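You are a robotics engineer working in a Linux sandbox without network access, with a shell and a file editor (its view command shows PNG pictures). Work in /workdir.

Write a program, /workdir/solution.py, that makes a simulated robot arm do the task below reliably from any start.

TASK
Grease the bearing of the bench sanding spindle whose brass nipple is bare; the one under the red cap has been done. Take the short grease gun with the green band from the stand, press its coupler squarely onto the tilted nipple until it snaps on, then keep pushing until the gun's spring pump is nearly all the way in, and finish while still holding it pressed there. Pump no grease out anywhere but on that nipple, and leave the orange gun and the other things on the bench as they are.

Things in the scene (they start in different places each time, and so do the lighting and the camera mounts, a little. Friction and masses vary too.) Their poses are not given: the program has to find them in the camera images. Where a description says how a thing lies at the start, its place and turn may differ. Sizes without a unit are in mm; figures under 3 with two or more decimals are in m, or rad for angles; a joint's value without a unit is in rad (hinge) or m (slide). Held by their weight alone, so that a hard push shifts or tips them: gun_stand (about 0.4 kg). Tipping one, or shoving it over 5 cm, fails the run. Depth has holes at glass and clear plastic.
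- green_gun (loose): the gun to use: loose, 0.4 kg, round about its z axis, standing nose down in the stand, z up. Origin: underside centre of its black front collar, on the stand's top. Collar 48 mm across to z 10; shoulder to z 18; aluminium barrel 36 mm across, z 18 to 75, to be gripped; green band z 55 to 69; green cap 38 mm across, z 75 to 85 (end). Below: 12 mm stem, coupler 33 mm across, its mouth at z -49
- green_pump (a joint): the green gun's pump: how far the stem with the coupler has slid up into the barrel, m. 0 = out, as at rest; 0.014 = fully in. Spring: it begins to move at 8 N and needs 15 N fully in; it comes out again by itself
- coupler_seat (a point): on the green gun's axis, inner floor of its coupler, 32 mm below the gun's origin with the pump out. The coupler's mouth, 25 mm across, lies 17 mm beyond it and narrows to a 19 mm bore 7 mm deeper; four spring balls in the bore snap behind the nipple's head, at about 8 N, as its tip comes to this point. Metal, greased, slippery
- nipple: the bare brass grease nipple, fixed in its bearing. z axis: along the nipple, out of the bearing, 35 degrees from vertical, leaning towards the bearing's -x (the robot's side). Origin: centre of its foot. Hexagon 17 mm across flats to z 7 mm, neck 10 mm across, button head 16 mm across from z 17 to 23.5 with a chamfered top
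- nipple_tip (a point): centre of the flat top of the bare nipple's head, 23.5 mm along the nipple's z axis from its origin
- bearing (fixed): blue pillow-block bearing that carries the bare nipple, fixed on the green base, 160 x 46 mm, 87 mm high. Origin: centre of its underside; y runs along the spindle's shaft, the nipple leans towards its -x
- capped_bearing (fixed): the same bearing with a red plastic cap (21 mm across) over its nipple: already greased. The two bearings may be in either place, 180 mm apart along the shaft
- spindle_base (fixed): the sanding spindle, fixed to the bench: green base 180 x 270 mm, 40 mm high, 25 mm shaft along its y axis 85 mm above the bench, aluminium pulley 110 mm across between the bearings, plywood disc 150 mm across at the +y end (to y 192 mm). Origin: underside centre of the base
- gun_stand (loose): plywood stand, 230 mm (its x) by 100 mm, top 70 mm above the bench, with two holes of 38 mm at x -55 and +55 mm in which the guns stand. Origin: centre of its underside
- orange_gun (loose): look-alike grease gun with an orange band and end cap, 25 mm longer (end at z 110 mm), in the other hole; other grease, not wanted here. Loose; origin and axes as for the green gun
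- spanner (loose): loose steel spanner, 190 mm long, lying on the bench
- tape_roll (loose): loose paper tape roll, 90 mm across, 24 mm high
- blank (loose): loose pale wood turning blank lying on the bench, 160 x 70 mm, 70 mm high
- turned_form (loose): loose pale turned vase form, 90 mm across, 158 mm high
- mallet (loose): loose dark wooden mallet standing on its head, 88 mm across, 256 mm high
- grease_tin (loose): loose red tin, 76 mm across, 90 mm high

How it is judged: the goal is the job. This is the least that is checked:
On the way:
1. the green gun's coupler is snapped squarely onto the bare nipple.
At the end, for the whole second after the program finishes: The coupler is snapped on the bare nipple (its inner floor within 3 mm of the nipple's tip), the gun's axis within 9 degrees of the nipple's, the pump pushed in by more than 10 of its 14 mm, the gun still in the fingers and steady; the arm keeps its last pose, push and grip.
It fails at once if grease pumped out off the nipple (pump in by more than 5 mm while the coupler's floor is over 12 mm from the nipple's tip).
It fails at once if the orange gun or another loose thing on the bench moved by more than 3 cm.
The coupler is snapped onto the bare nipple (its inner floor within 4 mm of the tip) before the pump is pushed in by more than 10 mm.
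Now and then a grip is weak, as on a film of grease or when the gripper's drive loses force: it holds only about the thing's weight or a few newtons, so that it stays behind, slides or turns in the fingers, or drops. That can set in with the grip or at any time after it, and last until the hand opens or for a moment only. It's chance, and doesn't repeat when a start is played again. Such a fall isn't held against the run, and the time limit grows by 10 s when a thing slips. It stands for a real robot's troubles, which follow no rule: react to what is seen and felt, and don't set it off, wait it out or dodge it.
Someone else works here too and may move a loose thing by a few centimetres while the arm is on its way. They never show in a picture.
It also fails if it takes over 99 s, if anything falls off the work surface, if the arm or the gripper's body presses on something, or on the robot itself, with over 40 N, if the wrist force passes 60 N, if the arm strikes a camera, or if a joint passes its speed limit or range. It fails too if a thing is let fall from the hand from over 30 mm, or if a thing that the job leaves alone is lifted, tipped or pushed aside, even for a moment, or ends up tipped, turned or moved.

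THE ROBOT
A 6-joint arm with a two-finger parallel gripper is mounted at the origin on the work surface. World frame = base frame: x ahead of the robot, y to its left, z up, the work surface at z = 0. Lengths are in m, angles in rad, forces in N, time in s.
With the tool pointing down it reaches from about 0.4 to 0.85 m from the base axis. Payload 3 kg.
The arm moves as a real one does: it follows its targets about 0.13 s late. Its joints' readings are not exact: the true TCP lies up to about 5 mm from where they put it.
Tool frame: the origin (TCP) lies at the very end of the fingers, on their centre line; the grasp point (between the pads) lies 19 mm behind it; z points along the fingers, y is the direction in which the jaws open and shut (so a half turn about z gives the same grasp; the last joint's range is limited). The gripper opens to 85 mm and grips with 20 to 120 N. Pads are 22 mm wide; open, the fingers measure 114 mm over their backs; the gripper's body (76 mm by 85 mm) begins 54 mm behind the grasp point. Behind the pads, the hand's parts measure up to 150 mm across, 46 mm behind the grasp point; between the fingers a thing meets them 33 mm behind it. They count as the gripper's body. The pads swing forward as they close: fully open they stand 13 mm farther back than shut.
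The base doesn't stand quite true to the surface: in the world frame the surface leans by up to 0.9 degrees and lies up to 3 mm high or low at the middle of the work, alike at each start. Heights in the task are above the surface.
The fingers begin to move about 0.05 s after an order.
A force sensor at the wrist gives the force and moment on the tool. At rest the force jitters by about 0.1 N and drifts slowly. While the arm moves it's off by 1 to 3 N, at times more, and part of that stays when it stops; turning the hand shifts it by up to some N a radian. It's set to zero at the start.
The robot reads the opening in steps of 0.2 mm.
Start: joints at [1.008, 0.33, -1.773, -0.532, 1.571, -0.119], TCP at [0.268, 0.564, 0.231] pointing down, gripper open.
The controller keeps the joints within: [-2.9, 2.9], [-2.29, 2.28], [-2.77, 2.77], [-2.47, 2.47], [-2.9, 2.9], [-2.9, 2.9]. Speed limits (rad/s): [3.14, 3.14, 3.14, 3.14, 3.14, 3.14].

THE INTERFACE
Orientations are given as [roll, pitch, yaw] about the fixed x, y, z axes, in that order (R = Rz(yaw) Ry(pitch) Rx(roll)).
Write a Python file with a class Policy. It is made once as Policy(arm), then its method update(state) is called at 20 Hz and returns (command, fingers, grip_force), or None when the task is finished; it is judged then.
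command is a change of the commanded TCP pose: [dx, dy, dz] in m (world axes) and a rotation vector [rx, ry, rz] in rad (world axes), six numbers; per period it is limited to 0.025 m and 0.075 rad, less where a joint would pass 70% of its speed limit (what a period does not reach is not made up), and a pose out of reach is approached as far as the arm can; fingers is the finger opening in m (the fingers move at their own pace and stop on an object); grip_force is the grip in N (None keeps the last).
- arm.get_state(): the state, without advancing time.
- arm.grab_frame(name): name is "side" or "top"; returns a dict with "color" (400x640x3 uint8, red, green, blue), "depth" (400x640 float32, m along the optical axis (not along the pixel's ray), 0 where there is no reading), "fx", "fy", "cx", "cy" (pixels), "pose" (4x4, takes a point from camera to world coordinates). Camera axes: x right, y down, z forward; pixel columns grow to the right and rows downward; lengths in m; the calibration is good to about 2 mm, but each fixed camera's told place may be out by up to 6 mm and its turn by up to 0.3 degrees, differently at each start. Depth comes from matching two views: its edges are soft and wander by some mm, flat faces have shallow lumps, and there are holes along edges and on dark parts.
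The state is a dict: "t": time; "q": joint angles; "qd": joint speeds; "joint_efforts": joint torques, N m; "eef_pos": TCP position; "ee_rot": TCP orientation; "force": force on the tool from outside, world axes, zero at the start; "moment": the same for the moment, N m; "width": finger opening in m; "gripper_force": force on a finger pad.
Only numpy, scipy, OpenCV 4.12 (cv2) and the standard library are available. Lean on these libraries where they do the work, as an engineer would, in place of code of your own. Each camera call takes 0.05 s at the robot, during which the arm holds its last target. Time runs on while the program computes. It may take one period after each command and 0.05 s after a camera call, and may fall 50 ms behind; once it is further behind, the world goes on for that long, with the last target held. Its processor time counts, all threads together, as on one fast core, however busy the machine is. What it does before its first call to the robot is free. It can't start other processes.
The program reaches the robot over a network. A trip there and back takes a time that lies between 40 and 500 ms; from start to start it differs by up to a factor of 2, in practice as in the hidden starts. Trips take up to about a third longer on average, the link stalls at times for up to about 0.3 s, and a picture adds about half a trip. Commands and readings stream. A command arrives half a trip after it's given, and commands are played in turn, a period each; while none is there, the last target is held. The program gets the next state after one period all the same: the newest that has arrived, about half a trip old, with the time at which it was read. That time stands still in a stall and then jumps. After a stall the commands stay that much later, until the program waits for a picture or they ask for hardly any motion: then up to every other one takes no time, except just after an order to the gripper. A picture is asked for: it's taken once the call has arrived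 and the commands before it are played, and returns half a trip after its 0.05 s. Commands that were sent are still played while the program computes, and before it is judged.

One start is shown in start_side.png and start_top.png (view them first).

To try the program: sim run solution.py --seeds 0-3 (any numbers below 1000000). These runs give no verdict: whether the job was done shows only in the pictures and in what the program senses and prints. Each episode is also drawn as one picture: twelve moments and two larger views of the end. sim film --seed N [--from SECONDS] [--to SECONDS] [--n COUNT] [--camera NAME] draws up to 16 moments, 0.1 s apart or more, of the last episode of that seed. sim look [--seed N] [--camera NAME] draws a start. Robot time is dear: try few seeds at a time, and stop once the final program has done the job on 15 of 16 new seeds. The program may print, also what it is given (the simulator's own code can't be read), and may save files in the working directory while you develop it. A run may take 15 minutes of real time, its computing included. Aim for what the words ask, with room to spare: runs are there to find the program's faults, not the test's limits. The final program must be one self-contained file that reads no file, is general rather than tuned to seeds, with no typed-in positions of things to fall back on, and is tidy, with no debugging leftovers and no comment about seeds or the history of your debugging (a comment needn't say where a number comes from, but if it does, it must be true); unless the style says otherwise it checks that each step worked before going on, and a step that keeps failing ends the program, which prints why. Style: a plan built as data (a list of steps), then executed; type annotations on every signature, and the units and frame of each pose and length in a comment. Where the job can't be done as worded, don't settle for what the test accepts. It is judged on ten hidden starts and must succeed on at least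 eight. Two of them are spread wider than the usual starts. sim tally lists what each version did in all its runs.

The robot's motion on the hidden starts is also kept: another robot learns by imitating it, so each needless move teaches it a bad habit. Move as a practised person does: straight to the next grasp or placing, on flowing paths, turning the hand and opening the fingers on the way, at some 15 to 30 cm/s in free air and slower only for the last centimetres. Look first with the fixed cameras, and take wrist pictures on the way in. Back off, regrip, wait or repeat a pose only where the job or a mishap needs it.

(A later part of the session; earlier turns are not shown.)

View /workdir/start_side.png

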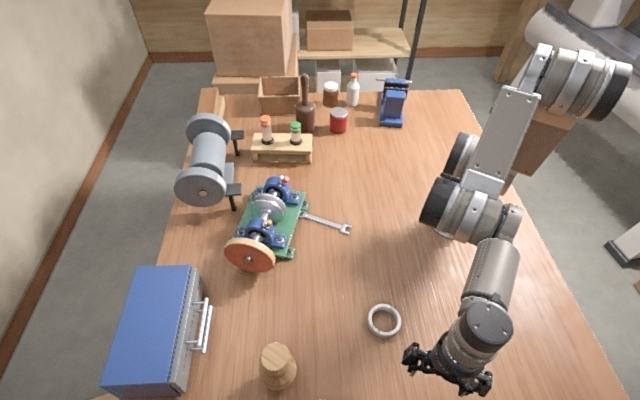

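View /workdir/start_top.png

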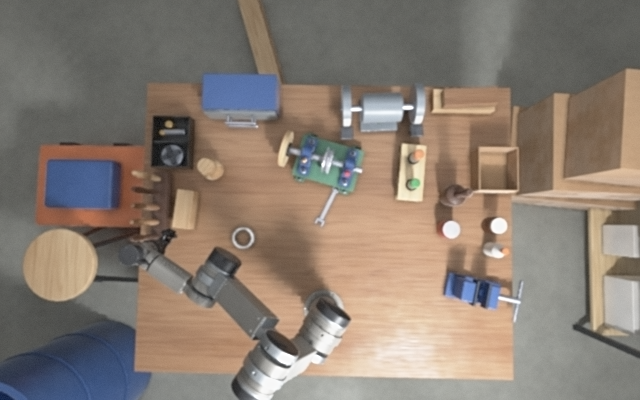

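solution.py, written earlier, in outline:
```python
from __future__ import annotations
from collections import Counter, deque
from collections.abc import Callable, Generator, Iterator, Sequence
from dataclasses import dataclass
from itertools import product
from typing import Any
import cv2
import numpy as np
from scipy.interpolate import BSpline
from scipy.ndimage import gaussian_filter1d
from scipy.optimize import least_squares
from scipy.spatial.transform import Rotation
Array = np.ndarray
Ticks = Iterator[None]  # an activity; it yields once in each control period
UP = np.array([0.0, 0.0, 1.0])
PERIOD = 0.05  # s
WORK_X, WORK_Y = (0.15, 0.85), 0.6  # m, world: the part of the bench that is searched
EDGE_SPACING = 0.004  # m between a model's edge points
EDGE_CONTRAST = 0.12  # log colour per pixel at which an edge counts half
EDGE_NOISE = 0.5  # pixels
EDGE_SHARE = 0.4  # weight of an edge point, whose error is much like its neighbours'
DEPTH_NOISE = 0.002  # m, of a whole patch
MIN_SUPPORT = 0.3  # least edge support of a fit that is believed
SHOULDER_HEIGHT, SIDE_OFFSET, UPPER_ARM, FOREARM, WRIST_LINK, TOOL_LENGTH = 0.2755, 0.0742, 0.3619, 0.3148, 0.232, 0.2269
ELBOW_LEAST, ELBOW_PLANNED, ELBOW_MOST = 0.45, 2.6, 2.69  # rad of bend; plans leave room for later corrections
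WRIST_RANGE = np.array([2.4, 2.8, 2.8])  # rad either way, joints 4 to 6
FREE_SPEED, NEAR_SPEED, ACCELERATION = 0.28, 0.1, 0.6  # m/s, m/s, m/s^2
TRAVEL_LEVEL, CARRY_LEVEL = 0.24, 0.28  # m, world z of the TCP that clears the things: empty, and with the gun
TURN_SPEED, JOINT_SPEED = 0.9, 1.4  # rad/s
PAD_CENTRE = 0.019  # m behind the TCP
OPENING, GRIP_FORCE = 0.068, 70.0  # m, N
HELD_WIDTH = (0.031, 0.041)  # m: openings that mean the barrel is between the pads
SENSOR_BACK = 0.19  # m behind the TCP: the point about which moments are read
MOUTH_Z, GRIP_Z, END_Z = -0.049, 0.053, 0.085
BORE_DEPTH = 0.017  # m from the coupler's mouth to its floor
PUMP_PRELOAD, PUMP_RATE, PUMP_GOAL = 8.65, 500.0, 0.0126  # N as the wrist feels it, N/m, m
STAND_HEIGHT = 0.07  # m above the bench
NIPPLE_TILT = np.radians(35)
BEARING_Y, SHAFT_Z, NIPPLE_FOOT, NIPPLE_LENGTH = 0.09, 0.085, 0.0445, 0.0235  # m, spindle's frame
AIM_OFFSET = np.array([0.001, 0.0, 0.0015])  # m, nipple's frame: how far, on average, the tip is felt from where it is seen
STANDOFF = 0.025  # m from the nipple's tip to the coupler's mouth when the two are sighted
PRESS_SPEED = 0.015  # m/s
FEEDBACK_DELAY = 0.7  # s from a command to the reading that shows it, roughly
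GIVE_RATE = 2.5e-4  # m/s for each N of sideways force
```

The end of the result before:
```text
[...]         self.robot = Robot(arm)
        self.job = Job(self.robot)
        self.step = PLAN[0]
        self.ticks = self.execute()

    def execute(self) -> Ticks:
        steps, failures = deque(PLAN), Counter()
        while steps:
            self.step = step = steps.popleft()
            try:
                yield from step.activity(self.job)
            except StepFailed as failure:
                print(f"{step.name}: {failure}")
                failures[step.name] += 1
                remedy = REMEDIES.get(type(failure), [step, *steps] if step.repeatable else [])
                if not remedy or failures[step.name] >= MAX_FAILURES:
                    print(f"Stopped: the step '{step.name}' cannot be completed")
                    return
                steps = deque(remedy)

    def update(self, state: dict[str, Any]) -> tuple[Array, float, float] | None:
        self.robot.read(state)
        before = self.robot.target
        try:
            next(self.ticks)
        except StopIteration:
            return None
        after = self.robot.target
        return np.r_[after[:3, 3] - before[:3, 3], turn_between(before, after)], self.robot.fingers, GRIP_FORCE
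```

```bash
cd /workdir && ls data; cat > t17.py <<'E'
import pickle,sys
from solution import *
import solution as S
np.set_printoptions(precision=3,suppress=True,linewidth=200)
fr,log,tips,B=pickle.load(open(f'data/r{sys.argv[1]}.pkl','rb'))
print([(f[0],f[1]) for f in fr])
top=View(fr[0][2]); l=log[-1]; tip=l[4]; gun=l[6]
print(gun,tip)
hole=top.standing(*guess_standing_gun(top,0.083),STAND_HEIGHT)
others = np.linalg.norm(top.points[..., :2] - hole[:2, 3], axis=-1) > 0.045
obs = top.points[top.on_bench & others & (top.height > 0.018) & (top.height < 0.3)]
for lean in range(30,126,5):
  for spin in (0,np.pi):
    g=pose(turn=(0,0,spin))@grip_pose(np.radians(lean),.01); h=gun@np.linalg.inv(g)
    print(lean,round(spin),reachable(h),reachable(at_level(h,CARRY_LEVEL)),[reachable(hand_at_nipple(tip,g,x)) for x in (.04,-.03)],round(clearance(h,obs),3),round(clearance(hand_at_nipple(tip,g,-.03),obs),3),arm_joints(h)[0][2:],arm_joints(hand_at_nipple(tip,g,.04))[0][2:])
E
python3 t17.py 17
```

```text
c0.pkl
c1.pkl
c2.pkl
c3.pkl
e0.pkl
e1.pkl
r0.pkl
r1.pkl
r10.pkl
r11.pkl
r12.pkl
r13.pkl
r14.pkl
r15.pkl
r16.pkl
r17.pkl
r18.pkl
r2.pkl
r3.pkl
r4.pkl
r5.pkl
r6.pkl
r7.pkl
r8.pkl
r9.pkl
[('survey', 'top'), ('survey', 'side'), ('sight gun', 'side'), ('look in stand', 'side'), ('find fallen gun', 'top')]
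[[-0.062  0.439 -0.896  0.437]
 [ 0.031  0.898  0.438 -0.037]
 [ 0.998 -0.001 -0.069  0.023]
 [ 0.     0.     0.     1.   ]] [[ 0.81   0.093 -0.579  0.568]
 [-0.072  0.996  0.06   0.028]
 [ 0.582 -0.007  0.813  0.147]
 [ 0.     0.     0.     1.   ]]
30 0 False False [True, True] 1.0 1.0 [-1.959 -3.452  1.173  0.206] [-2.262 -0.71   1.562  0.018]
30 3 False False [False, False] 1.0 1.0 [-1.959 -3.452  1.173 -2.936] [-2.262 -0.71   1.562 -3.124]
35 0 False False [True, True] 1.0 1.0 [-2.062 -3.436  1.207  0.23 ] [-2.171 -0.543  1.564  0.018]
35 3 False False [False, False] 1.0 1.0 [-2.062 -3.436  1.207 -2.911] [-2.171 -0.543  1.564 -3.124]
40 0 False False [True, True] 1.0 1.0 [-2.16  -3.414  1.243  0.249] [-2.076 -0.387  1.565  0.018]
40 3 False False [False, False] 1.0 1.0 [-2.16  -3.414  1.243 -2.893] [-2.076 -0.387  1.565 -3.124]
45 0 False False [True, True] 1.0 1.0 [-2.254 -3.386  1.28   0.263] [-1.979 -0.239  1.567  0.017]
45 3 False False [False, False] 1.0 1.0 [-2.254 -3.386  1.28  -2.879] [-1.979 -0.239  1.567 -3.124]
50 0 False False [True, True] 1.0 1.0 [-2.344 -3.348  1.317  0.271] [-1.879 -0.096  1.568  0.017]
50 3 False False [False, False] 1.0 1.0 [-2.344 -3.348  1.317 -2.87 ] [-1.879 -0.096  1.568 -3.125]
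55 0 False False [True, True] 1.0 1.0 [-2.429 -3.298  1.353  0.276] [-1.776  0.042  1.57   0.017]
55 3 False False [False, False] 1.0 1.0 [-2.429 -3.298  1.353 -2.865] [-1.776  0.042  1.57  -3.125]
60 0 False False [True, True] 1.0 1.0 [-2.508 -3.231  1.387  0.277] [-1.67   0.176  1.571  0.016]
60 3 False False [False, False] 1.0 1.0 [-2.508 -3.231  1.387 -2.864] [-1.67   0.176  1.571 -3.125]
65 0 False False [True, True] 1.0 1.0 [-2.58  -3.142  1.42   0.276] [-1.561  0.308  1.572  0.016]
65 3 False False [False, False] 1.0 1.0 [-2.58  -3.142  1.42  -2.866] [-1.561  0.308  1.572 -3.126]
70 0 False False [True, True] 1.0 0.197 [-2.643 -3.021  1.451  0.271] [-1.449  0.438  1.573  0.015]
70 3 False False [False, False] 1.0 0.197 [-2.643 -3.021  1.451 -2.87 ] [-1.449  0.438  1.573 -3.127]
75 0 False False [True, True] 1.0 0.185 [-2.692 -2.862  1.48   0.265] [-1.333  0.568  1.574  0.014]
75 3 False False [False, False] 1.0 0.185 [-2.692 -2.862  1.48  -2.877] [-1.333  0.568  1.574 -3.127]
80 0 False True [True, True] 1.0 0.174 [-2.724 -2.656  1.507  0.257] [-1.211  0.698  1.575  0.014]
80 3 False False [False, False] 1.0 0.174 [-2.724 -2.656  1.507 -2.884] [-1.211  0.698  1.575 -3.128]
85 0 False True [True, True] 1.0 0.161 [-2.735 -2.406  1.531  0.248] [-1.083  0.83   1.576  0.013]
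85 3 False False [False, False] 1.0 0.161 [-2.735 -2.406  1.531 -2.894] [-1.083  0.83   1.576 -3.128]
90 0 False True [True, True] 0.088 0.143 [-2.723 -2.128  1.554  0.238] [-0.946  0.965  1.577  0.012]
90 3 False False [False, False] 0.088 0.143 [-2.723 -2.128  1.554 -2.904] [-0.946  0.965  1.577 -3.129]
95 0 False True [True, True] 0.086 0.124 [-2.69  -1.845  1.574  0.227] [-0.794  1.106  1.578  0.012]
95 3 False False [False, False] 0.086 0.124 [-2.69  -1.845  1.574 -2.915] [-0.794  1.106  1.578 -3.13 ]
100 0 False True [True, True] 0.084 0.103 [-2.64  -1.577  1.592  0.215] [-0.619  1.258  1.578  0.011]
100 3 False False [False, False] 0.084 0.103 [-2.64  -1.577  1.592 -2.926] [-0.619  1.258  1.578 -3.131]
105 0 True True [False, False] 0.081 0.083 [-2.578 -1.334  1.609  0.203] [-0.389  1.439  1.579  0.01 ]
105 3 False False [False, False] 0.081 0.083 [-2.578 -1.334  1.609 -2.938] [-0.389  1.439  1.579 -3.131]
110 0 True True [False, False] 0.078 0.065 [-2.506 -1.116  1.624  0.191] [-0.     1.703  1.579  0.009]
110 3 False False [False, False] 0.078 0.065 [-2.506 -1.116  1.624 -2.951] [-0.     1.703  1.579 -3.132]
115 0 True True [False, False] 0.073 0.049 [-2.428 -0.919  1.638  0.178] [-0.     1.758  1.58   0.008]
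115 3 False False [False, False] 0.073 0.049 [-2.428 -0.919  1.638 -2.963] [-0.     1.758  1.58  -3.133]
120 0 True True [False, False] 0.068 0.034 [-2.344 -0.74   1.65   0.166] [-0.     1.814  1.58   0.008]
120 3 False False [False, False] 0.068 0.034 [-2.344 -0.74   1.65  -2.976] [-0.     1.814  1.58  -3.134]
125 0 True True [False, False] 0.063 0.025 [-2.257 -0.575  1.661  0.153] [-0.     1.868  1.581  0.007]
125 3 False False [False, False] 0.063 0.025 [-2.257 -0.575  1.661 -2.989] [-0.     1.868  1.581 -3.135]
```

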